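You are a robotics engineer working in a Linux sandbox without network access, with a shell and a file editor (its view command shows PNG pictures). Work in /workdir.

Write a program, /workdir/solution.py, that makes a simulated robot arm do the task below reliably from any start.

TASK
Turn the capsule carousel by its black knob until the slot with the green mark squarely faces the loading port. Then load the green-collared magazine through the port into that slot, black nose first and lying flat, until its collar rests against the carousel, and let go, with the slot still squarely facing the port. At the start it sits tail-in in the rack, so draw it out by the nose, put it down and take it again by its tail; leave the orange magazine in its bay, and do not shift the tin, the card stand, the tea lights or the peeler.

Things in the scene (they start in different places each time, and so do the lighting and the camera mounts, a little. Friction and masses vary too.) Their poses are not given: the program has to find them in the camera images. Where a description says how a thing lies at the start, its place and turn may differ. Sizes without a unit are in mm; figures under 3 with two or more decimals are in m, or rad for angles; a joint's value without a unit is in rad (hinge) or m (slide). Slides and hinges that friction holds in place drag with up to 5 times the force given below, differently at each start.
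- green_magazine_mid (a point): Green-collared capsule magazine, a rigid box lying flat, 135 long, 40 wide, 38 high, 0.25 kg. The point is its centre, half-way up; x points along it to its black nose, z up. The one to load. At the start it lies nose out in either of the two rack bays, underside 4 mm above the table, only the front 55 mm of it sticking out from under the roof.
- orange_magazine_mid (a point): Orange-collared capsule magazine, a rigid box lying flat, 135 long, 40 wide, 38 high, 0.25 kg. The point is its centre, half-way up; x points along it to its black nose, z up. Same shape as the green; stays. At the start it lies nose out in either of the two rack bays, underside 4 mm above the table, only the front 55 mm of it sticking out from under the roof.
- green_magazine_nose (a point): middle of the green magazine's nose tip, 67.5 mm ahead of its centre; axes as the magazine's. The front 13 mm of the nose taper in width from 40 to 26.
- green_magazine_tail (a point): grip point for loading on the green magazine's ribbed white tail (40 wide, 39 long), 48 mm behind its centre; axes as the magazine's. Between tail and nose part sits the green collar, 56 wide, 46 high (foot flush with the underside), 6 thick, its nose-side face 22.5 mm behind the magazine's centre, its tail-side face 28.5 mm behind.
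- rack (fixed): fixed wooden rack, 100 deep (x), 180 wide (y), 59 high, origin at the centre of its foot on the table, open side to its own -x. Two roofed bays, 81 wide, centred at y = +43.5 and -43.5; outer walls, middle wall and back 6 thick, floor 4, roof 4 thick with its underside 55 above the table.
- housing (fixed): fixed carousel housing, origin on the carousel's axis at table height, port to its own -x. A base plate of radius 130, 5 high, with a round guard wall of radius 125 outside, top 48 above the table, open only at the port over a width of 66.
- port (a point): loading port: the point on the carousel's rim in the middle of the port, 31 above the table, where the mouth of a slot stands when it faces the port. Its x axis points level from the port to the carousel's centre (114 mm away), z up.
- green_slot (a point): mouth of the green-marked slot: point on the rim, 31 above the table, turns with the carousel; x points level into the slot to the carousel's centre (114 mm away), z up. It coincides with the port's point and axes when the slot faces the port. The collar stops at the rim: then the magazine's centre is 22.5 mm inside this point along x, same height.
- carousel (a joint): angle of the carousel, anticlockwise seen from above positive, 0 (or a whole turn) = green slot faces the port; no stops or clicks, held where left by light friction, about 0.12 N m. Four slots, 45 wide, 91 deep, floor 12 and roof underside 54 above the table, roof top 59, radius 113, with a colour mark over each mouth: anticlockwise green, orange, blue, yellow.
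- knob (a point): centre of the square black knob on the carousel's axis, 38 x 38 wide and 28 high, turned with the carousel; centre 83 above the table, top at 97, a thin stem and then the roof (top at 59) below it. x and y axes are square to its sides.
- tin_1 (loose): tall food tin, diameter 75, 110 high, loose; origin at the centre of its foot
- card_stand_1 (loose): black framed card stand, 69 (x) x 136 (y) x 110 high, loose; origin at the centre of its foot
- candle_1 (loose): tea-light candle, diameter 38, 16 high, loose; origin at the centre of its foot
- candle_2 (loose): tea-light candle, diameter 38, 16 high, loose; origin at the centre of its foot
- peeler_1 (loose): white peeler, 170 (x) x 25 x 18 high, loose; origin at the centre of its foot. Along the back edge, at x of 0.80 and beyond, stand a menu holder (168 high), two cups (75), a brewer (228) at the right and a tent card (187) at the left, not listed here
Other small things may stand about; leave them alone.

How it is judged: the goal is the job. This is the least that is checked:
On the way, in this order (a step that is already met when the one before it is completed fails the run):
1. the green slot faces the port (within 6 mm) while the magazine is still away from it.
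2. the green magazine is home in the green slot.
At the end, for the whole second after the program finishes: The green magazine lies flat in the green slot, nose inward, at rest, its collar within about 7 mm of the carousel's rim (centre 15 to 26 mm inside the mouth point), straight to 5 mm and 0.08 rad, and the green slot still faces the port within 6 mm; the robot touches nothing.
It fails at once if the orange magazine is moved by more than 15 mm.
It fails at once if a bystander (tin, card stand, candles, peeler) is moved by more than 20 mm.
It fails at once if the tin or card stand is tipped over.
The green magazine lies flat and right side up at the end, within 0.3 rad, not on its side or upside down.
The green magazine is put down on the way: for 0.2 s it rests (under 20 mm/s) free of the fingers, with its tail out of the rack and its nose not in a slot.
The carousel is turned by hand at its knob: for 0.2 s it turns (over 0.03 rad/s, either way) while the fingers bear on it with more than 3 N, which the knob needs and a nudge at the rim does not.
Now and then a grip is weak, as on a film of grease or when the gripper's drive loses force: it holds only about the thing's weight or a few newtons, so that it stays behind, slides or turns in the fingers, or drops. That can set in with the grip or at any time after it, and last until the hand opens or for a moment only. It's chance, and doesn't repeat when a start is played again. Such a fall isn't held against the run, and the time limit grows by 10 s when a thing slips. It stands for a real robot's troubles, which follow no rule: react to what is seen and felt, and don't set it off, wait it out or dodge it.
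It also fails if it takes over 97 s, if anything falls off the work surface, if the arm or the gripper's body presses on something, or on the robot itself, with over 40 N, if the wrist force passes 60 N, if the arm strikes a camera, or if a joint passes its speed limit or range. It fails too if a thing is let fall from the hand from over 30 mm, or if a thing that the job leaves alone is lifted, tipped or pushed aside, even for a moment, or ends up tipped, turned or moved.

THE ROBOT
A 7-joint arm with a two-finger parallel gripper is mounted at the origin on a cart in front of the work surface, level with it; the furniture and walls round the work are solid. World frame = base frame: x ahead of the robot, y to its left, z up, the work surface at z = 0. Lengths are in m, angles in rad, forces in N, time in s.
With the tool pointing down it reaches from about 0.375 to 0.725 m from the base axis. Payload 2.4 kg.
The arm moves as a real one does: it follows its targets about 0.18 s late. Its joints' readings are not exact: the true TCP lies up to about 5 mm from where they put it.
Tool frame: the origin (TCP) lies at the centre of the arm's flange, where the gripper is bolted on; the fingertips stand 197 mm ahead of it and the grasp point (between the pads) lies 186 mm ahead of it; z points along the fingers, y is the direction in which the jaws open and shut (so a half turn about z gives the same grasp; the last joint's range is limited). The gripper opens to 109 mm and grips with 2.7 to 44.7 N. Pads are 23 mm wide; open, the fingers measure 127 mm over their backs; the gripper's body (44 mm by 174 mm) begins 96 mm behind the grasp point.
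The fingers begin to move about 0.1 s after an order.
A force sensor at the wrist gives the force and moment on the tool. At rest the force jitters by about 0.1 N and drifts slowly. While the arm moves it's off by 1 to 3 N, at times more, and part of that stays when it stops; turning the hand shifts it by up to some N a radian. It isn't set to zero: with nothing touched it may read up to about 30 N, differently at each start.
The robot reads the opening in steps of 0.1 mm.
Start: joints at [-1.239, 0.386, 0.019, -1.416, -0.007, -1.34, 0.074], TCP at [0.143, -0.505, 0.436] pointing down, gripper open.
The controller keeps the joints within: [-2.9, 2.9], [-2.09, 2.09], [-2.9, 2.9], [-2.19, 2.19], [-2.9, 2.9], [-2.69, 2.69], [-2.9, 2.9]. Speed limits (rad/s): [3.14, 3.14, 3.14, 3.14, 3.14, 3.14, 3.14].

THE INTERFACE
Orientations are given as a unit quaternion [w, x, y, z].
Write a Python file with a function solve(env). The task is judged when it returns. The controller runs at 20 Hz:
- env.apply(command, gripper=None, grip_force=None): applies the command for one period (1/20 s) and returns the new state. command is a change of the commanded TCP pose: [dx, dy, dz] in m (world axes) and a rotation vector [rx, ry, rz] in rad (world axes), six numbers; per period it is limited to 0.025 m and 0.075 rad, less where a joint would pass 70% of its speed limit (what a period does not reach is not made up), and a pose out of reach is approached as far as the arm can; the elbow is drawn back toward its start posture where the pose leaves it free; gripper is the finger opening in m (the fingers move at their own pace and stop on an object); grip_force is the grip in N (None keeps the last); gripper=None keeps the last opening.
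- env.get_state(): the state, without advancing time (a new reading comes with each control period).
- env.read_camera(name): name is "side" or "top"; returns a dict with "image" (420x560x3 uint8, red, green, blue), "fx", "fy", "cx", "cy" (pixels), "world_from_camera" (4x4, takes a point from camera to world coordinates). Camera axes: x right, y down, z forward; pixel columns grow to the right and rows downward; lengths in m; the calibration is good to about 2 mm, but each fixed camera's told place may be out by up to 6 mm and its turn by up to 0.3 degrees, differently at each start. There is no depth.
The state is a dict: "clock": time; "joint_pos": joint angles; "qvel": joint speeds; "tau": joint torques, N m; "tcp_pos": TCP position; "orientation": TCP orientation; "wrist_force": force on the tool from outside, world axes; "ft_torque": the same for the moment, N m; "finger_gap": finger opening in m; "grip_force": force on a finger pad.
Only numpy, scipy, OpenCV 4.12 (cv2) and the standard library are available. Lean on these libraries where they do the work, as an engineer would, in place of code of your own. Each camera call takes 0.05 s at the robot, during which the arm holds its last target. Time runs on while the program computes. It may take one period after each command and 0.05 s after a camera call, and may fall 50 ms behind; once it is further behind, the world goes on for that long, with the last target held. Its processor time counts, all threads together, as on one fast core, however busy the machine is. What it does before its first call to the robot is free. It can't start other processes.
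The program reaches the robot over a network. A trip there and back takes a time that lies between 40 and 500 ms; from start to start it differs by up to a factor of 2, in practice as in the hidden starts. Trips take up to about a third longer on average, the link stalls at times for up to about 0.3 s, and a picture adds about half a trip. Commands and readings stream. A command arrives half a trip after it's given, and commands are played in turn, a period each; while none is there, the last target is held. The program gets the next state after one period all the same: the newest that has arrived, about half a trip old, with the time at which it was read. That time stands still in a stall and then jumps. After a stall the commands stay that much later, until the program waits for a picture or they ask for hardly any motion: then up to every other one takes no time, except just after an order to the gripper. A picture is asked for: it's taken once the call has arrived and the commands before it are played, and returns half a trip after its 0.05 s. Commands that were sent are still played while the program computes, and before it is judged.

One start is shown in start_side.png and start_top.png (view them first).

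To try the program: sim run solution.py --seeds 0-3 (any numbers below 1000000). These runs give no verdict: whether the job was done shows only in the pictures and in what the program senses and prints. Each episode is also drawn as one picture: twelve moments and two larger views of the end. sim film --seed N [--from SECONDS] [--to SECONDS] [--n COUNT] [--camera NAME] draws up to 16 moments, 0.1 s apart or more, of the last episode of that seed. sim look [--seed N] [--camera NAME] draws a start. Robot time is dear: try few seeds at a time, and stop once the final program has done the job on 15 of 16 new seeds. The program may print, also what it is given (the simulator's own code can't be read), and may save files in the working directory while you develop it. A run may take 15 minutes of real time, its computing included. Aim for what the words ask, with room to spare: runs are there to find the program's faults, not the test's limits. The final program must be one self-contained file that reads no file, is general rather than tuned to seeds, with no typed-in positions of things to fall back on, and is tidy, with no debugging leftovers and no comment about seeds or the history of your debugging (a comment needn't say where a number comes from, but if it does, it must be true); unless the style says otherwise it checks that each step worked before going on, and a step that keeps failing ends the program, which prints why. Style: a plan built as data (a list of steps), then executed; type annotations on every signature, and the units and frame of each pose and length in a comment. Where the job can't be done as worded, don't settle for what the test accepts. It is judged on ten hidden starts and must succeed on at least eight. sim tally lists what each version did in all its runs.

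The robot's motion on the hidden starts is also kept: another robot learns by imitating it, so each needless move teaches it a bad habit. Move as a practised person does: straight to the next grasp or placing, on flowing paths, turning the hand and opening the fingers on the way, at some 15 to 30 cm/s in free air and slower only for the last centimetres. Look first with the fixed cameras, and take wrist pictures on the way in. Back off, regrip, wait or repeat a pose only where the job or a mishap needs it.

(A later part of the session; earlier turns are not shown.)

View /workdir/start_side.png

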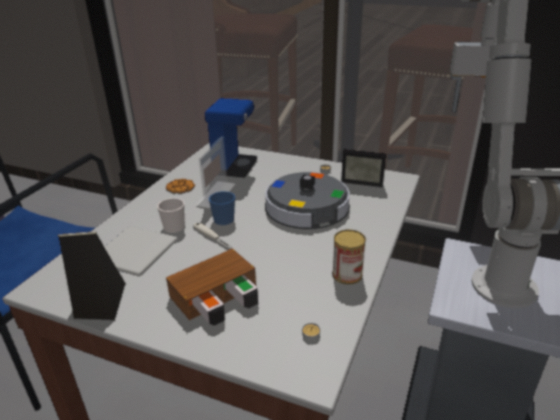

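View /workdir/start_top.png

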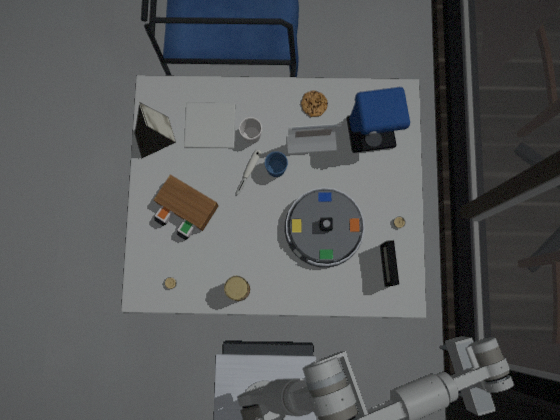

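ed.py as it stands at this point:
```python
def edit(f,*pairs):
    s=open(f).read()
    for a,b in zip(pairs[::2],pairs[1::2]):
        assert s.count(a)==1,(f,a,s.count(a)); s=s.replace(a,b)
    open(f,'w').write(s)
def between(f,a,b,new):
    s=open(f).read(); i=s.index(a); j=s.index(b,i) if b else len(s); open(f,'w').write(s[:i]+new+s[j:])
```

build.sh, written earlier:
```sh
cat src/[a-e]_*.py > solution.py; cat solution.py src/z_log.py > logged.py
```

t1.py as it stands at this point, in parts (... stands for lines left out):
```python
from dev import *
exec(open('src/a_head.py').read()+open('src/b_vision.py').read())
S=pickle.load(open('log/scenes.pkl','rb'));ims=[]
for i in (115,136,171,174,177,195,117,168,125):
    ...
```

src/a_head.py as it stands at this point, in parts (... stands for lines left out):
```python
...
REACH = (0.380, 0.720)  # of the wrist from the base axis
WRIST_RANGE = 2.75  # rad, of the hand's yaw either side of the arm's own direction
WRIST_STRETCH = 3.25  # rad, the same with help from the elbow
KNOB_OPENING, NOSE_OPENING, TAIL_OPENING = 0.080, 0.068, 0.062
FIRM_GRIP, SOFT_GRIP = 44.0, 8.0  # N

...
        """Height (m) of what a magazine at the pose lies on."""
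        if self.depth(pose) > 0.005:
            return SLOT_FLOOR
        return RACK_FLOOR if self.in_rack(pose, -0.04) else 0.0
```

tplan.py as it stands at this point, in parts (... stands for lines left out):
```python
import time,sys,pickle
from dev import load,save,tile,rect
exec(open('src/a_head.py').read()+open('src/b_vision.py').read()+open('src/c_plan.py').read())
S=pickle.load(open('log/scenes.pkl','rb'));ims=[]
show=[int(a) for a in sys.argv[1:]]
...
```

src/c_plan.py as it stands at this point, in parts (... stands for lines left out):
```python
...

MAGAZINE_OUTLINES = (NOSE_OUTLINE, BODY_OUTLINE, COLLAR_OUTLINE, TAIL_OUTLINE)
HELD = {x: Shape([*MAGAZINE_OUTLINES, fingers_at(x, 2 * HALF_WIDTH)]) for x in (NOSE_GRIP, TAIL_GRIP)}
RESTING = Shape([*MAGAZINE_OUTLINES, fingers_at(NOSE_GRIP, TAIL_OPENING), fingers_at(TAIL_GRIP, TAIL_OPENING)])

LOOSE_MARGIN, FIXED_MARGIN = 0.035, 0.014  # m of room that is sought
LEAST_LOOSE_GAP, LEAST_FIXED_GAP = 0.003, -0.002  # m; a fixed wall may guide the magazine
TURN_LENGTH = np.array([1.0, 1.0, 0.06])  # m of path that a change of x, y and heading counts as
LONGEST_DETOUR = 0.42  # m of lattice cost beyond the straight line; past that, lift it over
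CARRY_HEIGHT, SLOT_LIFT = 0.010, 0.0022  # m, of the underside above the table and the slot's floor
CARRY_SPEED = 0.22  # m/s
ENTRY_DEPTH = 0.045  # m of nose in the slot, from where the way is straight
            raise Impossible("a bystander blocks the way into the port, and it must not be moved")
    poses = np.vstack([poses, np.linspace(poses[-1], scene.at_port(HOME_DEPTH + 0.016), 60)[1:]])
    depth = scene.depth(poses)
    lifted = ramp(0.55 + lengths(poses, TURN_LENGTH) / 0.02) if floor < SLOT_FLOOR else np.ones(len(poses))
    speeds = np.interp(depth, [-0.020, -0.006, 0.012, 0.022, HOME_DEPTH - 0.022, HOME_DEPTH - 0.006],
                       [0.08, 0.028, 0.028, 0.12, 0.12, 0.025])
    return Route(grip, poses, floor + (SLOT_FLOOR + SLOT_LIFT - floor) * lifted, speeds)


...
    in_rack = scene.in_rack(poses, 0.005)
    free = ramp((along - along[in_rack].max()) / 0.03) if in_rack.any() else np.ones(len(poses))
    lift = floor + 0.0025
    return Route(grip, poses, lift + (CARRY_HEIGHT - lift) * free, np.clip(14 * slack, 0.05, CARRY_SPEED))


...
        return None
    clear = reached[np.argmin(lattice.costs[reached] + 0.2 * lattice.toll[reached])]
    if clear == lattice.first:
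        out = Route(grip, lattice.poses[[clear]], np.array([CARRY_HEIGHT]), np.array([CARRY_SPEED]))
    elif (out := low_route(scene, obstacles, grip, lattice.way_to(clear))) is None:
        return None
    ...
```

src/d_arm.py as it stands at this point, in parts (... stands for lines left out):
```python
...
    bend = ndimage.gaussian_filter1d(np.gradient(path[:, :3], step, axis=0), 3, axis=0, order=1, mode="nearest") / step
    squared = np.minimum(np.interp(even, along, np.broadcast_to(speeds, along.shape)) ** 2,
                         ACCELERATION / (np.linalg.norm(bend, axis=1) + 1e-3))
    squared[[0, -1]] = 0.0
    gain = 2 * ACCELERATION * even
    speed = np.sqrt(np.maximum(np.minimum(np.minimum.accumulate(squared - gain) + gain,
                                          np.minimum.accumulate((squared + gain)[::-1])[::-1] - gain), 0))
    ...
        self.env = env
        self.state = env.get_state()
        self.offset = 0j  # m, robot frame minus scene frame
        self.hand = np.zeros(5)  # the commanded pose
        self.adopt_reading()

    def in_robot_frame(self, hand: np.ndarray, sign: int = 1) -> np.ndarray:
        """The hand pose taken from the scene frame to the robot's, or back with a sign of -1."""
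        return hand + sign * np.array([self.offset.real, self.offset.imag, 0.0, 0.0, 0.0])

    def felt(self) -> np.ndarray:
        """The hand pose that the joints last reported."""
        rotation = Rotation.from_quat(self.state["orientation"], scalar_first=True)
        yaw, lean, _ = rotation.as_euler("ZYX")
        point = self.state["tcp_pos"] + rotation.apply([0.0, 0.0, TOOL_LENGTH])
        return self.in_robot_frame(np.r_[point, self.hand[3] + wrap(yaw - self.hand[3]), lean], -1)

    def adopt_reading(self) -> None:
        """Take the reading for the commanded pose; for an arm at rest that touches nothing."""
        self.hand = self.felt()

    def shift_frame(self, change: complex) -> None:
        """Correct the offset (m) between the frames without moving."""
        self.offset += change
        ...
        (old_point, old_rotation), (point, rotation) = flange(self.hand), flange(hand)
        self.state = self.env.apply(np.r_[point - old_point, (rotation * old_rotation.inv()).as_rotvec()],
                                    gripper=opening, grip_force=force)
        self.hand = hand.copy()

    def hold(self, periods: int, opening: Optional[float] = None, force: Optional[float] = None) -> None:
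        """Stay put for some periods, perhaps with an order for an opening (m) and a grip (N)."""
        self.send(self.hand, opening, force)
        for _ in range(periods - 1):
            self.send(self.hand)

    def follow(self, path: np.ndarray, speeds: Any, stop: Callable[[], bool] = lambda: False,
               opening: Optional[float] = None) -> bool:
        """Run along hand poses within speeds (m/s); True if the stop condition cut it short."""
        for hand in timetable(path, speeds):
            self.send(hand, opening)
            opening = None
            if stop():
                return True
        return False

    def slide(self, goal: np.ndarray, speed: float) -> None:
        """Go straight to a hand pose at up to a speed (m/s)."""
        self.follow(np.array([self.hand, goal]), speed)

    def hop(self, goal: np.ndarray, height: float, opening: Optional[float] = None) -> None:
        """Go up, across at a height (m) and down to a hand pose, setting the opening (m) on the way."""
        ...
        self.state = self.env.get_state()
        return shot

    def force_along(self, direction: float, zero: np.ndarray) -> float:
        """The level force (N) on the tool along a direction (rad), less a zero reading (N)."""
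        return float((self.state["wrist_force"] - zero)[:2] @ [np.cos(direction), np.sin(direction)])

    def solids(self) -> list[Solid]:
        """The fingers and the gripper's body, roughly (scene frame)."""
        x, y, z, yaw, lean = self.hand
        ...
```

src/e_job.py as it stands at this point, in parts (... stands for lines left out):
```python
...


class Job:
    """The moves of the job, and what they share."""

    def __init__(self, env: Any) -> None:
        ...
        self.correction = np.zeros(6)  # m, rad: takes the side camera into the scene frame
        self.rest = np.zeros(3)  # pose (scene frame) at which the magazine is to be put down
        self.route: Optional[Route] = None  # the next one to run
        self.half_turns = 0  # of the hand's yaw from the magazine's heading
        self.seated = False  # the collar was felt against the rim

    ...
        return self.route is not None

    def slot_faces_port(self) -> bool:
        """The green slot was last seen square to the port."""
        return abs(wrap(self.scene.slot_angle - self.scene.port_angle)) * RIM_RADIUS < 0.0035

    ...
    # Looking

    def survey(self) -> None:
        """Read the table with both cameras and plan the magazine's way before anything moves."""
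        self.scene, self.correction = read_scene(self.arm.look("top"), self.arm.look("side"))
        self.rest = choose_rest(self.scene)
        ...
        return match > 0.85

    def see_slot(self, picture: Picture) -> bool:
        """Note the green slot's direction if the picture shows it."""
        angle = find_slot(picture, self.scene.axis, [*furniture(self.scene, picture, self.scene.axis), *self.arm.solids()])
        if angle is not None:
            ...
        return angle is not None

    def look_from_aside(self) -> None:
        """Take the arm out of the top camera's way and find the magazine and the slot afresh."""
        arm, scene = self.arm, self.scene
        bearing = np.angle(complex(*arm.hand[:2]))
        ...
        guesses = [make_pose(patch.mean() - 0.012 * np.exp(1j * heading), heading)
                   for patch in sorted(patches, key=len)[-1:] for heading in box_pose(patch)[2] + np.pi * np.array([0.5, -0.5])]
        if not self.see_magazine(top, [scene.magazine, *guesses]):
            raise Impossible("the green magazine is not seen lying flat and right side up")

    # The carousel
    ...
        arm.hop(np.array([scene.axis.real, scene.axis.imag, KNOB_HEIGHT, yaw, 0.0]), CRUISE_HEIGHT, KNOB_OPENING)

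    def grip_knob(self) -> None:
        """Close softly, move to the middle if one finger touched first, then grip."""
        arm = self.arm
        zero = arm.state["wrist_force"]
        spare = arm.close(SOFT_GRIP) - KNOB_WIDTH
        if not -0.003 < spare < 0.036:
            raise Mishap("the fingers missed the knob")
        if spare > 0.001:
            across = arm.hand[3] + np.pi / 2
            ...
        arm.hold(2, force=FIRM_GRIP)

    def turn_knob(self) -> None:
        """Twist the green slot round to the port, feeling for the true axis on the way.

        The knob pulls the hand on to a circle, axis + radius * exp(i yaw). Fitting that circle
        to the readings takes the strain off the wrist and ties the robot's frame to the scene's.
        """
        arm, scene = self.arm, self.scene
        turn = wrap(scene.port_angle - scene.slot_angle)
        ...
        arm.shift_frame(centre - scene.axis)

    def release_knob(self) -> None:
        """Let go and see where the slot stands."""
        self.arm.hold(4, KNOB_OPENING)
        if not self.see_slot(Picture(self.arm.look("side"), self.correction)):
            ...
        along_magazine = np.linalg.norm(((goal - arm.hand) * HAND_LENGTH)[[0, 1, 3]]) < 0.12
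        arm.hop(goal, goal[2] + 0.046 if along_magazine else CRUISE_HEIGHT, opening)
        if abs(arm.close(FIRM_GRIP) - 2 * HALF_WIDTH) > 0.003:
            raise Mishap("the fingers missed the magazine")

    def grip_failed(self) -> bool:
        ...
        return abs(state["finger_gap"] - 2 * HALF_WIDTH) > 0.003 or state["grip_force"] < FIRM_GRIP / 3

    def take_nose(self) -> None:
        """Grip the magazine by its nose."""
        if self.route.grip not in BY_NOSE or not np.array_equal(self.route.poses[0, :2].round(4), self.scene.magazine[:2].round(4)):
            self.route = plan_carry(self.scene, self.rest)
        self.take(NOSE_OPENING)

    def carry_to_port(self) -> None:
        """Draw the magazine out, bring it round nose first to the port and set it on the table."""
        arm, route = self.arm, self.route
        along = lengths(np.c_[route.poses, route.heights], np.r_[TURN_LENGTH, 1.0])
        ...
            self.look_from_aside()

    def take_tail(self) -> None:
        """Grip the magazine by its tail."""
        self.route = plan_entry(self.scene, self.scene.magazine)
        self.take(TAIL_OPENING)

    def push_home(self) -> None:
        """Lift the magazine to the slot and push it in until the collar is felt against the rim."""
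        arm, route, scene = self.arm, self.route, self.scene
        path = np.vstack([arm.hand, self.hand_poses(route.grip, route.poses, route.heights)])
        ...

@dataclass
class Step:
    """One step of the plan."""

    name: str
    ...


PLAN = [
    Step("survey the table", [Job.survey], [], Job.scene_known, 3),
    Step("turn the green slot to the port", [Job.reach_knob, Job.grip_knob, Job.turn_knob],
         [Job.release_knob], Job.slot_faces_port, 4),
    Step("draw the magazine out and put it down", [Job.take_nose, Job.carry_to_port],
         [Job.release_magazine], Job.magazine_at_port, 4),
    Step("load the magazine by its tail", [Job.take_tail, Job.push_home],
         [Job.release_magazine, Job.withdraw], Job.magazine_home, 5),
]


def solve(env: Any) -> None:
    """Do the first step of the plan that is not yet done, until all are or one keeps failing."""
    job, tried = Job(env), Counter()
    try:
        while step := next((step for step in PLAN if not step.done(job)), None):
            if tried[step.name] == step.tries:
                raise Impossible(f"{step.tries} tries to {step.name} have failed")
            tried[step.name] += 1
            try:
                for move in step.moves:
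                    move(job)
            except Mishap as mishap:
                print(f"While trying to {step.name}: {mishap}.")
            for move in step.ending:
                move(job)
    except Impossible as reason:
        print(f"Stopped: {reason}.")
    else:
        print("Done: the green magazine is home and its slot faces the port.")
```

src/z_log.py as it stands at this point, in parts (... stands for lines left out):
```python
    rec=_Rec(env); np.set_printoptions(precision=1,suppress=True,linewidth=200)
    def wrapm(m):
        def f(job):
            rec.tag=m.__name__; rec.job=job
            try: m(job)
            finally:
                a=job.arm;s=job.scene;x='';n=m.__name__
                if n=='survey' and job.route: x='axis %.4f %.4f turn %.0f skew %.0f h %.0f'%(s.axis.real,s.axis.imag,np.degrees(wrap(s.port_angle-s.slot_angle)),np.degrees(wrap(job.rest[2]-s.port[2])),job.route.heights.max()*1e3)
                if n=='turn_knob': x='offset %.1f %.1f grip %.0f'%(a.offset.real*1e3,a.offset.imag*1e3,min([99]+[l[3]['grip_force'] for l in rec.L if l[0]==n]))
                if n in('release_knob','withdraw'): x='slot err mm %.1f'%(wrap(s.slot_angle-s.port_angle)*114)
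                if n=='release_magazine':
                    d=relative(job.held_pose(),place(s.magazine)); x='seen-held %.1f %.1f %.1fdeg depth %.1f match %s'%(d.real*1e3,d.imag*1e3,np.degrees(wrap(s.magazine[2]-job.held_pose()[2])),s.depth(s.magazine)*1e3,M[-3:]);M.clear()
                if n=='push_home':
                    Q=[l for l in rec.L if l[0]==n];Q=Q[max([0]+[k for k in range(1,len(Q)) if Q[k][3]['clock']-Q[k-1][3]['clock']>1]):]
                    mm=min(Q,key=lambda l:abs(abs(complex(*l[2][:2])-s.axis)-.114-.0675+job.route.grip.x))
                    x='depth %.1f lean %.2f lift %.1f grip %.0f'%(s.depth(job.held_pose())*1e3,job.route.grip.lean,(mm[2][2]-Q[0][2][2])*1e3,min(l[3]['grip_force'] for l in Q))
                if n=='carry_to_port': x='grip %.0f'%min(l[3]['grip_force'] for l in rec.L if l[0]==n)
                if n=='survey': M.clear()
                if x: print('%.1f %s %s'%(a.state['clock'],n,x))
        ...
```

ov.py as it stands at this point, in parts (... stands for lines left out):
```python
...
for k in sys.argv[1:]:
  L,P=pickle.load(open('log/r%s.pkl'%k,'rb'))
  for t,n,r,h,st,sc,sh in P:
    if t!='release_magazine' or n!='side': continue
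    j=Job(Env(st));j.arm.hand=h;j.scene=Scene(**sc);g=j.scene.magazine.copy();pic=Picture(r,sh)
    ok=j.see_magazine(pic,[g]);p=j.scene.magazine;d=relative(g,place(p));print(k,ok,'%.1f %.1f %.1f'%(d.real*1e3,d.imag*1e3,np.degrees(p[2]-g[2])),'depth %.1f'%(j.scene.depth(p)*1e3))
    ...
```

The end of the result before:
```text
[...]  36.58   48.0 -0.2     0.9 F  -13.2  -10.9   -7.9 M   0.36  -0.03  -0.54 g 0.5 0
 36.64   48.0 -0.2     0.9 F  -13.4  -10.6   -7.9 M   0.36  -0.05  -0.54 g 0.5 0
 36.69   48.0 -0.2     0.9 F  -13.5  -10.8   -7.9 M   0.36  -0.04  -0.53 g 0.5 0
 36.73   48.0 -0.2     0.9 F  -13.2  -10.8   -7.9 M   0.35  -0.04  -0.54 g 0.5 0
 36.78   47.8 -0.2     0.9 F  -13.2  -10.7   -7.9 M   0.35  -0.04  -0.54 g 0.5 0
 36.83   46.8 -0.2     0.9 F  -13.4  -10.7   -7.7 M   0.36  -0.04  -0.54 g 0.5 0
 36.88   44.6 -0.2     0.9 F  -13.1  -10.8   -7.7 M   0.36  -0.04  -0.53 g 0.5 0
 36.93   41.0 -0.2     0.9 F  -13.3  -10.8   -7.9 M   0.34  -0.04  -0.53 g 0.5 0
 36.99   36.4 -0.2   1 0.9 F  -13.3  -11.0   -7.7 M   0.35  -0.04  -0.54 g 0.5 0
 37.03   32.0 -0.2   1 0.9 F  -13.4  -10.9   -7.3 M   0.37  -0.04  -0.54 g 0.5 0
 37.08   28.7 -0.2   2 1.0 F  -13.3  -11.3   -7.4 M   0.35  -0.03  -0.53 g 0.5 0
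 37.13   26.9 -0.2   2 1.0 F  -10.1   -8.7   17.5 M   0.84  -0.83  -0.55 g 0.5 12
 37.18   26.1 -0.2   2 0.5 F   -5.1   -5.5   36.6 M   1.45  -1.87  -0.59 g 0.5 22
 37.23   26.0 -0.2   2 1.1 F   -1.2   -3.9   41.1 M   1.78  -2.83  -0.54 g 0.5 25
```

```bash
cd /workdir; python3 - <<'E'
from ed import *
between('src/a_head.py','        return RACK_FLOOR if self.in_rack(pose, -0.04)','\n\n','''        middle = relative(self.rack, place(pose))
        return RACK_FLOOR if abs(middle.real) < RACK_HALF_DEPTH and abs(middle.imag) < RACK_HALF_WIDTH else 0.0''')
edit('src/a_head.py','KNOB_OPENING, NOSE_OPENING, TAIL_OPENING = 0.080, 0.068, 0.062','KNOB_OPENING, MAGAZINE_OPENING, LEAST_OPENING = 0.080, 0.064, 0.050')
f='src/c_plan.py'
edit(f,'fingers_at(NOSE_GRIP, TAIL_OPENING), fingers_at(TAIL_GRIP, TAIL_OPENING)])','*(fingers_at(x, MAGAZINE_OPENING) for x in (NOSE_GRIP, TAIL_GRIP))])',
'CARRY_HEIGHT, SLOT_LIFT = 0.010, 0.0022','CARRY_HEIGHT, SLOT_LIFT = 0.008, 0.002',
'''    lifted = ramp(0.55 + lengths(poses, TURN_LENGTH) / 0.02) if floor < SLOT_FLOOR else np.ones(len(poses))
''','''    run_up = np.clip(-0.016 - depth[0], 1e-4, 0.012)  # m in which to finish the lift
    lifted = ramp(0.55 + 0.45 * lengths(poses, TURN_LENGTH) / run_up)
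''',
'''    return Route(grip, poses, lift + (CARRY_HEIGHT - lift) * free, np.clip(14 * slack, 0.05, CARRY_SPEED))''',
'''    heights = floor + (lift - floor + (CARRY_HEIGHT - lift) * free) * ramp(along / 0.006)
    return Route(grip, poses, heights, np.clip(14 * slack, 0.05, CARRY_SPEED))''',
'np.array([CARRY_HEIGHT]), np.array([CARRY_SPEED])','np.zeros(1), np.array([CARRY_SPEED])',
'''    return Route(grip, poses, floor + (SLOT_FLOOR''','''    speeds = np.minimum(speeds, np.where(depth < 0, np.maximum(8 * obstacles.slack(grip.shape, poses), 0.03), 1.0))
    return Route(grip, poses, floor + (SLOT_FLOOR''')
f='src/d_arm.py'
between(f,'        self.hand = np.zeros(5)','    def shift_frame','''        self.hand = np.zeros(5)  # the commanded pose
        self.hand = self.felt()
        self.idle_forces: list[tuple[float, complex]] = []  # yaw (rad), level reading (N) with the hand open

    def felt(self) -> np.ndarray:
        """The hand pose that the joints last reported."""
        rotation = Rotation.from_quat(self.state["orientation"], scalar_first=True)
        yaw, lean, _ = rotation.as_euler("ZYX")
        point = self.state["tcp_pos"] + rotation.apply([0.0, 0.0, TOOL_LENGTH]) - [self.offset.real, self.offset.imag, 0.0]
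        return np.r_[point, self.hand[3] + wrap(yaw - self.hand[3]), lean]

    def catch_up(self) -> None:
        """With the arm at rest and free, write off any motion that the controller has dropped."""
        if np.linalg.norm((self.felt() - self.hand) * HAND_LENGTH) > 0.008:
            self.hold(8)
            self.hand = self.felt()

''')
edit(f,'''        self.hand = hand.copy()
''','''        self.hand = hand.copy()
        if self.state["finger_gap"] > LEAST_OPENING:
            self.idle_forces.append((self.felt()[3], complex(*self.state["wrist_force"][:2])))
''',
'''    def slide(self, goal: np.ndarray, speed: float) -> None:
        """Go straight to a hand pose at up to a speed (m/s)."""
        self.follow(np.array([self.hand, goal]), speed)
''','''    def slide(self, goal: np.ndarray, speed: float, stop: Callable[[], bool] = lambda: False) -> bool:
        """Go straight to a hand pose at up to a speed (m/s); True if the stop condition cut it short."""
        return self.follow(np.array([self.hand, goal]), speed, stop)

    def ease(self, axes: list[int]) -> None:
        """Stop pressing: bring the command back to the reading along some axes of the hand pose."""
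        goal = self.hand.copy()
        goal[axes] = self.felt()[axes]
        for hand in np.linspace(self.hand, goal, 1 + max(3, int(np.abs(goal - self.hand).max() / 0.015) + 1))[1:]:
            self.send(hand)
''',
'''    squared[[0, -1]] = 0.0
''','''    # Past the wrist's own range the elbow has to swing, several times as fast as the hand turns.
    stretched = np.abs(path[:, 3] - np.arctan2(path[:, 1], path[:, 0])) > WRIST_RANGE + 0.1
    squared[stretched] = np.minimum(squared[stretched], 0.12 ** 2)
    squared[[0, -1]] = 0.0
''')
between(f,'    def force_along','    def solids','''    def gauge(self) -> Callable[[], tuple[complex, float]]:
        """A function for the level and the upward force (N) on the tool beyond the present one.

        It allows for the part of the sensor's zero error that turns with the hand.
        """
        yaws, readings = (np.array(column) for column in zip(*self.idle_forces))
        turning = np.linalg.lstsq(np.c_[np.ones(len(yaws)), np.exp(1j * yaws)], readings, rcond=0.05)[0][1]

        def read() -> np.ndarray:
            force = self.state["wrist_force"]
            return np.array([complex(*force[:2]) - turning * np.exp(1j * self.felt()[3]), force[2]])

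        zero = read()
        return lambda: ((read() - zero)[0], (read() - zero)[1].real)

''')
edit(f,'''        turning = np.linalg.lstsq(np.c_[np.ones(len(yaws)), np.exp(1j * yaws)], readings, rcond=0.05)[0][1]
''','''        turns = np.exp(1j * yaws) - np.exp(1j * yaws).mean()
        turning = np.vdot(turns, readings) / (np.vdot(turns, turns).real + 1.0)
''')
E
cat > src/e_job.py <<'E'
# --------------------------------------------------------------------------------- the job

KNOB_PLAY = 0.013  # rad by which the knob trails the hand under a middling friction
TEST_LIFT = 0.035  # m of underside at which a magazine that is to go high is looked at first
LIFT_TRIMS = (0.0, 0.0, 0.0015, -0.0015)  # m, by how often the nose has struck the slot's mouth


class Job:
    """The moves of the job, and what they share."""

    def __init__(self, env: Any) -> None:
        self.arm = Arm(env)
        self.scene: Optional[Scene] = None
        self.correction = np.zeros(6)  # m, rad: takes the side camera into the scene frame
        self.rest = np.zeros(3)  # pose (scene frame) at which the magazine is to be put down
        self.carry: Optional[Route] = None  # from where the magazine lies to that pose, if planned
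        self.entry: Optional[Route] = None  # from where it lies into the slot, if there is one
        self.route: Optional[Route] = None  # the one of the two on which it was last taken
        self.half_turns = 0  # of the hand's yaw from the magazine's heading
        self.reached = -1.0  # m past the rim to which the nose was last pushed
        self.strikes = 0  # of the nose on the slot's mouth

    # What is the case

    def scene_known(self) -> bool:
        """The table has been read."""
        return self.scene is not None

    def slot_faces_port(self) -> bool:
        """The green slot was last seen square to the port."""
        return abs(wrap(self.scene.slot_angle - self.scene.port_angle)) * RIM_RADIUS < 0.0035

    def ready_to_load(self) -> bool:
        """The magazine was last seen where it can be taken by the tail and fed in."""
        return self.entry is not None

    def magazine_home(self) -> bool:
        """The magazine was pushed all the way, and was seen to stay there."""
        return self.reached > HOME_DEPTH - 0.010 and self.scene.depth(self.scene.magazine) > HOME_DEPTH - 0.005

    def dropped(self) -> bool:
        """The magazine is no longer between the pads."""
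        return self.arm.state["finger_gap"] < 2 * HALF_WIDTH - 0.003

    def grip_failing(self) -> bool:
        """The magazine has gone, is prising the pads apart, or they have lost their force."""
        state = self.arm.state
        return abs(state["finger_gap"] - 2 * HALF_WIDTH) > 0.003 or state["grip_force"] < FIRM_GRIP / 2

    # Looking

    def survey(self) -> None:
        """Read the table with both cameras and plan the magazine's way before anything moves."""
        self.scene, self.correction = read_scene(self.arm.look("top"), self.arm.look("side"))
        self.rest = choose_rest(self.scene)
        self.carry = plan_carry(self.scene, self.rest)

    def side_view(self) -> Picture:
        """A picture from the side camera."""
        return Picture(self.arm.look("side"), self.correction)

    def match_magazine(self, picture: Picture, guess: np.ndarray, height: float) -> tuple[np.ndarray, float]:
        """Pose (scene frame) and match of the magazine near a guess, level at a height (m)."""
        scene = self.scene
        hidden = [*furniture(scene, picture, place(guess)), *self.arm.solids(),
                  Solid(scene.axis + circle(RIM_RADIUS - 0.002), ROOF_HEIGHT, ROOF_HEIGHT)]
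        if scene.in_rack(guess, 0.0):
            hidden.append(Solid(place(scene.rack, RACK_OUTLINE), 0.0, RACK_HEIGHT))
        if scene.depth(guess) < 0.01:  # the slot's floor is green too
            hidden.append(Solid(place(scene.port, rectangle(0.0, 0.04, SLOT_HALF_WIDTH)), SLOT_FLOOR, SLOT_FLOOR))
        return fit_magazine(picture, GREEN, guess, height, hidden)

    def see_magazine(self, picture: Picture, guesses: Sequence[np.ndarray]) -> bool:
        """Look for the magazine lying near poses (scene frame), and note its pose if it is seen."""
        pose, match = max((self.match_magazine(picture, guess, self.scene.floor(guess)) for guess in guesses),
                          key=lambda found: found[1])
        if match > 0.88:
            self.scene.magazine = pose
        return match > 0.88

    def see_slot(self, picture: Picture) -> bool:
        """Note the green slot's direction if the picture shows it."""
        scene = self.scene
        angle = find_slot(picture, scene.axis, [*furniture(scene, picture, scene.axis), *self.arm.solids()])
        if angle is not None:
            scene.slot_angle = angle
        return angle is not None

    def look_from_aside(self) -> None:
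        """Take the arm out of the top camera's way and find the magazine and the slot afresh."""
        arm, scene = self.arm, self.scene
        bearing = np.angle(complex(*arm.hand[:2]))
        swing = 0.55 if bearing < 0.15 else -0.55
        aside = 0.46 * np.exp(1j * (bearing + swing))
        arm.hop(np.array([aside.real, aside.imag, CRUISE_HEIGHT, arm.hand[3] + swing, 0.0]), CRUISE_HEIGHT, land=False)
        top = Picture(arm.look("top"))
        self.see_slot(top)
        patches = [patch for patch in blobs(top.sample(top.tint(GREEN, 0.35), TABLE_MAP, HEIGHT) > 0.5, 3e-4)
                   if abs(patch.mean() - scene.axis) > RIM_RADIUS]
        guesses = [make_pose(patch.mean() - ahead * np.exp(1j * heading), heading)
                   for patch in sorted(patches, key=len)[-1:] for ahead in (0.005, 0.028)
                   for heading in box_pose(patch)[2] + np.pi / 2 * np.arange(4)]
        if not self.see_magazine(top, [scene.magazine, *guesses]):
            raise Impossible("the green magazine is not seen lying flat and right side up")

    # The carousel

    def reach_knob(self) -> None:
        """Bring the open fingers round the knob, turned so that one twist will do."""
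        arm, scene = self.arm, self.scene
        turn, bearing = wrap(scene.port_angle - scene.slot_angle), np.angle(scene.axis)
        starts = wrap(scene.slot_angle - bearing + np.pi / 2 * np.arange(4)) + bearing
        starts = starts[np.maximum(np.abs(starts - bearing), np.abs(starts + turn - bearing)) < WRIST_RANGE]
        next_yaw = wrap(scene.rack[2])
        yaw = min(starts, key=lambda start: 1.1 * abs(start - arm.hand[3]) + abs(start + turn - next_yaw))
        goal = np.array([scene.axis.real, scene.axis.imag, KNOB_HEIGHT, yaw, 0.0])
        if np.linalg.norm((goal - arm.hand)[:3]) < 0.02:
            arm.slide(goal, FREE_SPEED)
        else:
            arm.hop(goal, CRUISE_HEIGHT, KNOB_OPENING)

    def grip_knob(self) -> None:
        """Close softly, move to the middle if one finger touched first, then grip."""
        arm = self.arm
        force, across = arm.gauge(), 1j * np.exp(1j * arm.hand[3])
        spare = arm.close(SOFT_GRIP) - KNOB_WIDTH
        if not -0.003 < spare < 0.036:
            raise Mishap("the fingers missed the knob")
        push = (force()[0] / across).real
        if spare > 0.001 and abs(push) > SOFT_GRIP / 2:
            shift = np.sign(push) * spare / 2 * across
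            arm.slide(np.r_[arm.felt()[:2] + [shift.real, shift.imag], arm.hand[2:]], LANDING_SPEED)
        arm.hold(2, force=FIRM_GRIP)

    def turn_knob(self) -> None:
        """Twist the green slot round to the port, feeling for the true axis on the way.

        The knob pulls the hand on to a circle, axis + radius * exp(i yaw). Fitting that circle
        to the readings takes the strain off the wrist and ties the robot's frame to the scene's.
        """
        arm, scene = self.arm, self.scene
        turn = wrap(scene.port_angle - scene.slot_angle)
        end = arm.hand + [0.0, 0.0, 0.0, turn + np.sign(turn) * KNOB_PLAY, 0.0]
        rows, points = [[0.0, 0.3]], [0j]  # a weak prior for a radius of nought
        centre, radius, slipping = complex(*arm.hand[:2]), 0.0, 0
        for hand in np.vstack([timetable(np.array([arm.hand, end]), FREE_SPEED), [end] * 3]):
            felt = arm.felt()
            slipping = 0 if abs(arm.state["finger_gap"] - KNOB_WIDTH) < 0.001 else slipping + 1
            if slipping > 8:
                break
            if not slipping:
                rows.append([1.0, np.exp(1j * felt[3])])
                points.append(complex(*felt[:2]))
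                centre, radius = np.linalg.lstsq(np.array(rows), np.array(points), rcond=None)[0]
            goal = centre + radius * np.exp(1j * hand[3])
            hand[:2] = arm.hand[:2] + 0.3 * ([goal.real, goal.imag] - arm.hand[:2])
            arm.send(hand)
        arm.shift_frame(centre - scene.axis)
        if slipping > 8:
            raise Mishap("the knob slipped in the fingers")

    def release_knob(self) -> None:
        """Let go and see where the slot stands."""
        self.arm.hold(4, KNOB_OPENING)
        if not self.see_slot(self.side_view()):
            self.look_from_aside()

    # The magazine

    def hand_poses(self, poses: np.ndarray, heights: Any) -> np.ndarray:
        """Hand poses that hold the magazine at poses (scene frame), its underside at heights (m)."""
        grip = self.route.grip
        points = place(poses, grip.x)
        return np.stack(np.broadcast_arrays(points.real, points.imag, heights + grip.height,
                                            poses[..., 2] + self.half_turns * np.pi,
                                            grip.lean * (-1) ** (self.half_turns % 2)), -1)

    def held_pose(self, hand: np.ndarray) -> np.ndarray:
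        """Pose (scene frame) of the magazine at a hand pose, if it sits as it was gripped."""
        heading = hand[3] - self.half_turns * np.pi
        return make_pose(complex(*hand[:2]) - self.route.grip.x * np.exp(1j * heading), heading)

    def opening_at(self, pose: np.ndarray) -> float:
        """How wide (m) the fingers may open round the magazine at a pose (scene frame)."""
        obstacles = Obstacles(self.scene, True)
        for opening in (MAGAZINE_OPENING, (MAGAZINE_OPENING + LEAST_OPENING) / 2):
            corners = place(pose, fingers_at(self.route.grip.x, opening))
            if (np.abs(corners[:, None] - obstacles.centres) - obstacles.radii)[:, obstacles.loose].min() > 0.008:
                return opening
        return LEAST_OPENING

    def take(self, route: Route) -> None:
        """Grip the magazine at the start of a route, with the hand turned so that it can follow it."""
        arm, start = self.arm, route.poses[0]
        self.route, self.reached = route, -1.0
        turns = route.poses[:, 2] - np.angle(route.grip.wrist(route.poses))
        middle = -round((turns.min() + turns.max()) / 2 / np.pi)
        usable = [k for k in (middle - 1, middle + 1) if np.abs(turns + k * np.pi).max() < WRIST_STRETCH]
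        self.half_turns = min([middle, *usable], key=lambda k: abs(start[2] + k * np.pi - arm.hand[3]))
        goal = self.hand_poses(start, self.scene.floor(start))
        away = np.abs((goal - arm.hand) * HAND_LENGTH)
        if away[:4].max() < 0.012 and arm.state["finger_gap"] > 2 * HALF_WIDTH + 0.004:  # still astride it
            arm.slide(goal, LANDING_SPEED)
        else:
            along_magazine = np.hypot(*away[:2]) < 0.11 and away[3] < 0.03 and self.scene.depth(start) < 0
            arm.hop(goal, goal[2] + 0.046 if along_magazine else CRUISE_HEIGHT, self.opening_at(start))
        if abs(arm.close(FIRM_GRIP) - 2 * HALF_WIDTH) > 0.003:
            raise Mishap("the fingers missed the magazine")

    def set_down(self) -> None:
        """Lower a magazine that may have moved in the fingers until it is felt to stand."""
        arm, pose = self.arm, self.held_pose(self.arm.hand)
        goal = self.hand_poses(pose, self.scene.floor(pose))
        force = arm.gauge()
        if not self.dropped() and arm.hand[2] > goal[2]:
            speed = 0.015 if arm.hand[2] - goal[2] < 0.02 else 0.025
            if arm.slide(goal, speed, lambda: force()[1] > 8.0 or self.dropped()):
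                arm.ease([2])

    def lay_down(self) -> None:
        """Lay a magazine that has met the table tail first down at the route's end, in an arc."""
        arm, grip, end = self.arm, self.route.grip, self.route.poses[-1]
        spoke = complex(grip.x + HALF_LENGTH, grip.height)  # m, from the tail's lower edge to the pads
        pitch = np.arcsin(min(arm.hand[2] / abs(spoke), 1.0)) - np.angle(spoke)
        if pitch > 0.12:
            arc = spoke * np.exp(1j * np.linspace(pitch, 0.08, 30))
            poses = np.array([make_pose(place(end, back), end[2]) for back in (arc - spoke).real])
            path = self.hand_poses(poses, (arc - spoke).imag)
            lift = np.array([0.0, 0.0, 0.012, 0.0, 0.0])
            arm.follow(np.vstack([arm.hand, arm.hand + lift, path[0] + lift, path]), LANDING_SPEED, self.dropped)
            self.set_down()

    def take_nose(self) -> None:
        """Grip the magazine by its nose."""
        self.take(self.carry or plan_carry(self.scene, self.rest))

    def hangs_askew(self) -> bool:
        """Whether the side camera shows the lifted magazine away from where the hand should have it."""
        self.arm.hold(3)
        side, hand = self.side_view(), self.arm.felt()
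        held = self.held_pose(hand)
        pose, match = self.match_magazine(side, held, hand[2] - self.route.grip.height)
        return match > 0 and (match < 0.8 or abs(place(pose) - place(held)) > 0.012)

    def carry_to_port(self) -> None:
        """Draw the magazine out, bring it round nose first to the port and set it on the table."""
        arm, route = self.arm, self.route
        along = lengths(np.c_[route.poses, route.heights], np.r_[TURN_LENGTH, 1.0])
        heights = route.heights - (route.heights[-1] - 0.003) * ramp(1 - (along[-1] - along) / 0.02)
        path = self.hand_poses(np.vstack([route.poses, route.poses[-1]]), np.r_[heights, -0.0005])
        speeds = np.r_[np.minimum(route.speeds, np.interp(along[-1] - along, [0.0, 0.05], [0.035, CARRY_SPEED])), 0.03]
        high = int(np.argmax(heights > TEST_LIFT))  # nought if it stays low
        force = arm.gauge()

        def landed() -> bool:
            return np.linalg.norm(arm.hand[:2] - path[-1, :2]) < 0.02 and force()[1] > 8.0

        def must_stop() -> bool:
            return landed() or (self.dropped() if high else self.grip_failing())

        slipped = high and (arm.follow(path[:high + 1], speeds[:high + 1], self.grip_failing) or self.hangs_askew())
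        if slipped or arm.follow(path[high:], speeds[high:], must_stop):
            if landed():
                arm.ease([2])
                self.lay_down()
            else:
                self.set_down()
            raise Mishap("the magazine slipped in the fingers")

    def take_tail(self) -> None:
        """Grip the magazine by its tail."""
        self.take(self.entry)

    def push_home(self) -> None:
        """Lift the magazine to the slot and push it in until the collar is felt against the rim."""
        arm, route, scene = self.arm, self.route, self.scene
        trim = LIFT_TRIMS[min(self.strikes, len(LIFT_TRIMS) - 1)]
        path = np.vstack([arm.hand, self.hand_poses(route.poses, route.heights + trim)])
        force = arm.gauge()

        def depth() -> float:
            return scene.depth(self.held_pose(arm.felt()))

        def resisted() -> bool:
            return (force()[0] * np.exp(-1j * scene.port[2])).real < -6.5

        def must_stop() -> bool:
            # Once the nose is well in, the slot carries it and even a weak hand can push the collar.
            return resisted() or (self.dropped() if depth() > 0.025 else self.grip_failing())

        arm.follow(path, np.r_[route.speeds[0], route.speeds], must_stop)
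        self.reached, struck = depth(), resisted()
        if struck:
            arm.ease([0, 1])
        if self.reached > HOME_DEPTH - 0.010:
            return
        self.strikes += struck and abs(self.reached) < 0.006
        if not self.dropped() and scene.depth(self.held_pose(arm.hand)) > -0.020:
            poses = plan_entry(scene, self.rest).poses
            poses = poses[scene.depth(poses) < scene.depth(self.held_pose(arm.hand))][::-1]
            poses[:, 2] += 2 * np.pi * round((route.poses[-1, 2] - poses[0, 2]) / (2 * np.pi))
            arm.follow(np.vstack([arm.hand, self.hand_poses(poses, arm.hand[2] - route.grip.height)]),
                       LANDING_SPEED, self.dropped)
        self.set_down()
        raise Mishap(f"the magazine stuck with its nose {1000 * self.reached:.0f} mm past the rim" if struck
                     else "the magazine slipped in the fingers")

    def let_go(self) -> None:
        """Open the fingers, and lift them clear if the magazine has been at the carousel."""
        arm = self.arm
        self.scene.magazine = self.held_pose(arm.hand)
        arm.hold(7 if self.dropped() else 4, self.opening_at(self.scene.magazine))
        if self.reached > -0.006:
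            arm.slide(np.r_[arm.hand[:2], CRUISE_HEIGHT, arm.hand[3:]], FREE_SPEED)

    def inspect(self) -> None:
        """See where the magazine was left, and work out whether it can be loaded from there."""
        scene, left = self.scene, self.scene.magazine
        side = self.side_view()
        if self.reached > -0.006:
            self.see_slot(side)
        passed = self.route.poses[:np.abs(place(self.route.poses) - place(left)).argmin() + 1]
        behind = passed[np.searchsorted(lengths(passed, TURN_LENGTH), lengths(passed, TURN_LENGTH)[-1] - np.arange(0, 0.08, 0.015))]
        if not (self.see_magazine(side, [left]) or self.see_magazine(side, behind)):
            self.look_from_aside()
        # The jaws will centre it again, so a small difference counts only along its length.
        shift = relative(left, place(scene.magazine))
        if abs(shift.imag) < 0.005 and abs(wrap(scene.magazine[2] - left[2])) < 0.06:
            scene.magazine = make_pose(place(left, shift.real), left[2])
        self.arm.catch_up()
        self.carry = self.entry = None
        ends = np.array([-HALF_LENGTH, HALF_LENGTH])
        if scene.depth(scene.magazine) > -0.003 or np.abs(place(scene.magazine, ends) - place(self.rest, ends)).max() < 0.045:
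            with suppress(Impossible):
                self.entry = plan_entry(scene, scene.magazine)


@dataclass
class Step:
    """One step of the plan."""

    name: str
    moves: list[Callable[[Job], None]]  # a mishap skips the rest of them
    ending: list[Callable[[Job], None]]  # runs after a mishap too: lets go and looks
    done: Callable[[Job], bool]
    tries: int


PLAN = [
    Step("survey the table", [Job.survey], [], Job.scene_known, 3),
    Step("turn the green slot to the port", [Job.reach_knob, Job.grip_knob, Job.turn_knob],
         [Job.release_knob], Job.slot_faces_port, 5),
    Step("draw the magazine out and put it down", [Job.take_nose, Job.carry_to_port],
         [Job.let_go, Job.inspect], Job.ready_to_load, 6),
    Step("load the magazine by its tail", [Job.take_tail, Job.push_home],
         [Job.let_go, Job.inspect], Job.magazine_home, 6),
]


def solve(env: Any) -> None:
    """Do the first step of the plan that is not yet done, until all are or one keeps failing."""
    job, tried = Job(env), Counter()
    try:
        while step := next((step for step in PLAN if not step.done(job)), None):
            if tried[step.name] == step.tries:
                raise Impossible(f"{step.tries} tries to {step.name} have failed")
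            tried[step.name] += 1
            try:
                for move in step.moves:
                    move(job)
            except Mishap as mishap:
                print(f"While trying to {step.name}: {mishap}.")
            for move in step.ending:
                move(job)
    except Impossible as reason:
        print(f"Stopped: {reason}.")
    else:
        print("Done: the green magazine is home and its slot faces the port.")
E
python3 - <<'E'
from ed import *
between('src/d_arm.py','    def hop','    def close','''    def hop(self, goal: np.ndarray, height: float, opening: Optional[float] = None, land: bool = True) -> None:
        """Go up, across at a height (m) and down to a hand pose, setting the opening (m) on the way."""
        above = np.array([self.hand, goal])
        above[:, 2] = np.maximum(above[:, 2], height)
        path = rounded_path(np.vstack([self.hand, above, goal]), HAND_LENGTH, 0.04)
        along = lengths(path, HAND_LENGTH)
        speeds = np.interp(along[-1] - along, [0.012, 0.06], [LANDING_SPEED if land else FREE_SPEED, FREE_SPEED])
        for hand in timetable(path, speeds):
            self.send(hand, opening if hand[2] > height - 0.02 else None)

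''')
edit('src/d_arm.py','''stop: Callable[[], bool] = lambda: False,
               opening: Optional[float] = None) -> bool:''','stop: Callable[[], bool] = lambda: False) -> bool:','''            self.send(hand, opening)
            opening = None
''','''            self.send(hand)
''',
'''            self.send(hand, opening if hand[2] > height - 0.02 else None)
''','''            order, opening = (opening, None) if hand[2] > height - 0.02 else (None, opening)
            self.send(hand, order)
''')
s=open('src/z_log.py').read()
s=s.replace("and job.route: x='axis","and job.carry: x='axis").replace('job.route.heights.max()','job.carry.heights.max()').replace("('release_knob','withdraw')","('release_knob',)").replace("if n=='release_magazine':","if n=='let_go': rec.left=s.magazine.copy()\n                if n=='inspect':")
s=s.replace("d=relative(job.held_pose(),place(s.magazine))","d=relative(rec.left,place(s.magazine))").replace("job.held_pose()[2]","rec.left[2]").replace("s.depth(job.held_pose())","job.reached").replace("match %s'%(","match %s slot %.1f'%(").replace("M[-3:])","M,wrap(s.slot_angle-s.port_angle)*114)")
s=s.replace("x='grip %.0f'%min(l[3]['grip_force'] for l in rec.L if l[0]==n)","x='grip %.0f %s'%(min(l[3]['grip_force'] for l in rec.L[k0:]),M);M.clear()").replace("rec.tag=m.__name__; rec.job=job","rec.tag=m.__name__; rec.job=job; k0=len(rec.L)").replace("for l in rec.L if l[0]==n]))","for l in rec.L[k0+3:]]))")
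import re
s=re.sub(r"Q=\[l for l.*\n","Q=rec.L[k0:]\n",s)
open('src/z_log.py','w').write(s)
edit('ov.py',"t!='release_magazine'","t not in('inspect','carry_to_port')")
E
sh build.sh; sim run logged.py --seeds 20-23
```

```text
seed 20: ran (26.96 s, 0.31 s of it while the program computed)
  peaks (forces smoothed over 0.04 s; joint_speed as a share of its limit): {'wrist_N': 14.23, 'joint_speed': 0.48}
  printed:
    0.3 survey axis 0.6395 -0.1708 turn -154 skew 0 h 128
    7.5 turn_knob offset 0.5 8.2 grip 44
    8.0 release_knob slot err mm 1.9
    18.8 carry_to_port grip 44 [0.96]
    19.2 inspect seen-held -3.2 0.0 0.0deg depth -35.2 match [0.96] slot 1.9
    24.2 push_home depth 90.7 lean 0.00 lift 13.9 grip 44
    25.6 inspect seen-held 0.6 0.0 0.0deg depth 91.3 match [0.99] slot 1.0
    Done: the green magazine is home and its slot faces the port.
    log 11
seed 21: ran (22.6 s, 0.35 s of it while the program computed)
  peaks (forces smoothed over 0.04 s; joint_speed as a share of its limit): {'wrist_N': 15.27, 'joint_speed': 0.4}
  printed:
    0.2 survey axis 0.6685 -0.1450 turn 148 skew -8 h 8
    7.2 turn_knob offset -8.3 -5.8 grip 44
    7.6 release_knob slot err mm 0.6
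    13.6 carry_to_port grip 44 []
    13.9 inspect seen-held 0.8 0.0 0.0deg depth -30.9 match [0.95] slot 0.6
    19.9 push_home depth 90.0 lean 0.00 lift 13.9 grip 44
    21.3 inspect seen-held 2.2 -0.0 0.0deg depth 92.2 match [0.99] slot 0.4
    Done: the green magazine is home and its slot faces the port.
    log 8
seed 22: ran (24.77 s, 0.38 s of it while the program computed)
  peaks (forces smoothed over 0.04 s; joint_speed as a share of its limit): {'wrist_N': 16.35, 'joint_speed': 0.4}
  printed:
    0.4 survey axis 0.6439 -0.1864 turn -167 skew 0 h 8
    7.6 turn_knob offset -0.3 2.9 grip 8
    8.3 release_knob slot err mm -0.9
    16.6 carry_to_port grip 44 []
    17.0 inspect seen-held -1.0 0.0 0.0deg depth -33.0 match [0.97] slot -0.9
    22.0 push_home depth 89.9 lean 0.00 lift 13.9 grip 44
    23.4 inspect seen-held 1.7 0.0 0.0deg depth 91.6 match [0.94] slot -0.2
    Done: the green magazine is home and its slot faces the port.
    log 10
seed 23: ran (23.19 s, 0.38 s of it while the program computed)
  peaks (forces smoothed over 0.04 s; joint_speed as a share of its limit): {'wrist_N': 14.06, 'joint_speed': 0.39}
  printed:
    0.3 survey axis 0.6584 -0.1526 turn 142 skew 0 h 8
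    7.1 turn_knob offset -1.6 4.6 grip 44
    7.9 release_knob slot err mm 1.0
    15.0 carry_to_port grip 43 []
    15.4 inspect seen-held 2.0 0.0 0.0deg depth -30.0 match [0.98] slot 1.0
    20.4 push_home depth 91.3 lean 0.00 lift 14.3 grip 44
    21.9 inspect seen-held -0.4 -0.0 0.0deg depth 91.0 match [0.99] slot -0.5
    Done: the green magazine is home and its slot faces the port.
    log 9
seed 20 drawn, picture: /workdir/pics/film_30_20.png
seed 21 drawn, picture: /workdir/pics/film_30_21.png
seed 22 drawn, picture: /workdir/pics/film_30_22.png
seed 23 drawn, picture: /workdir/pics/film_30_23.png
4 run
```

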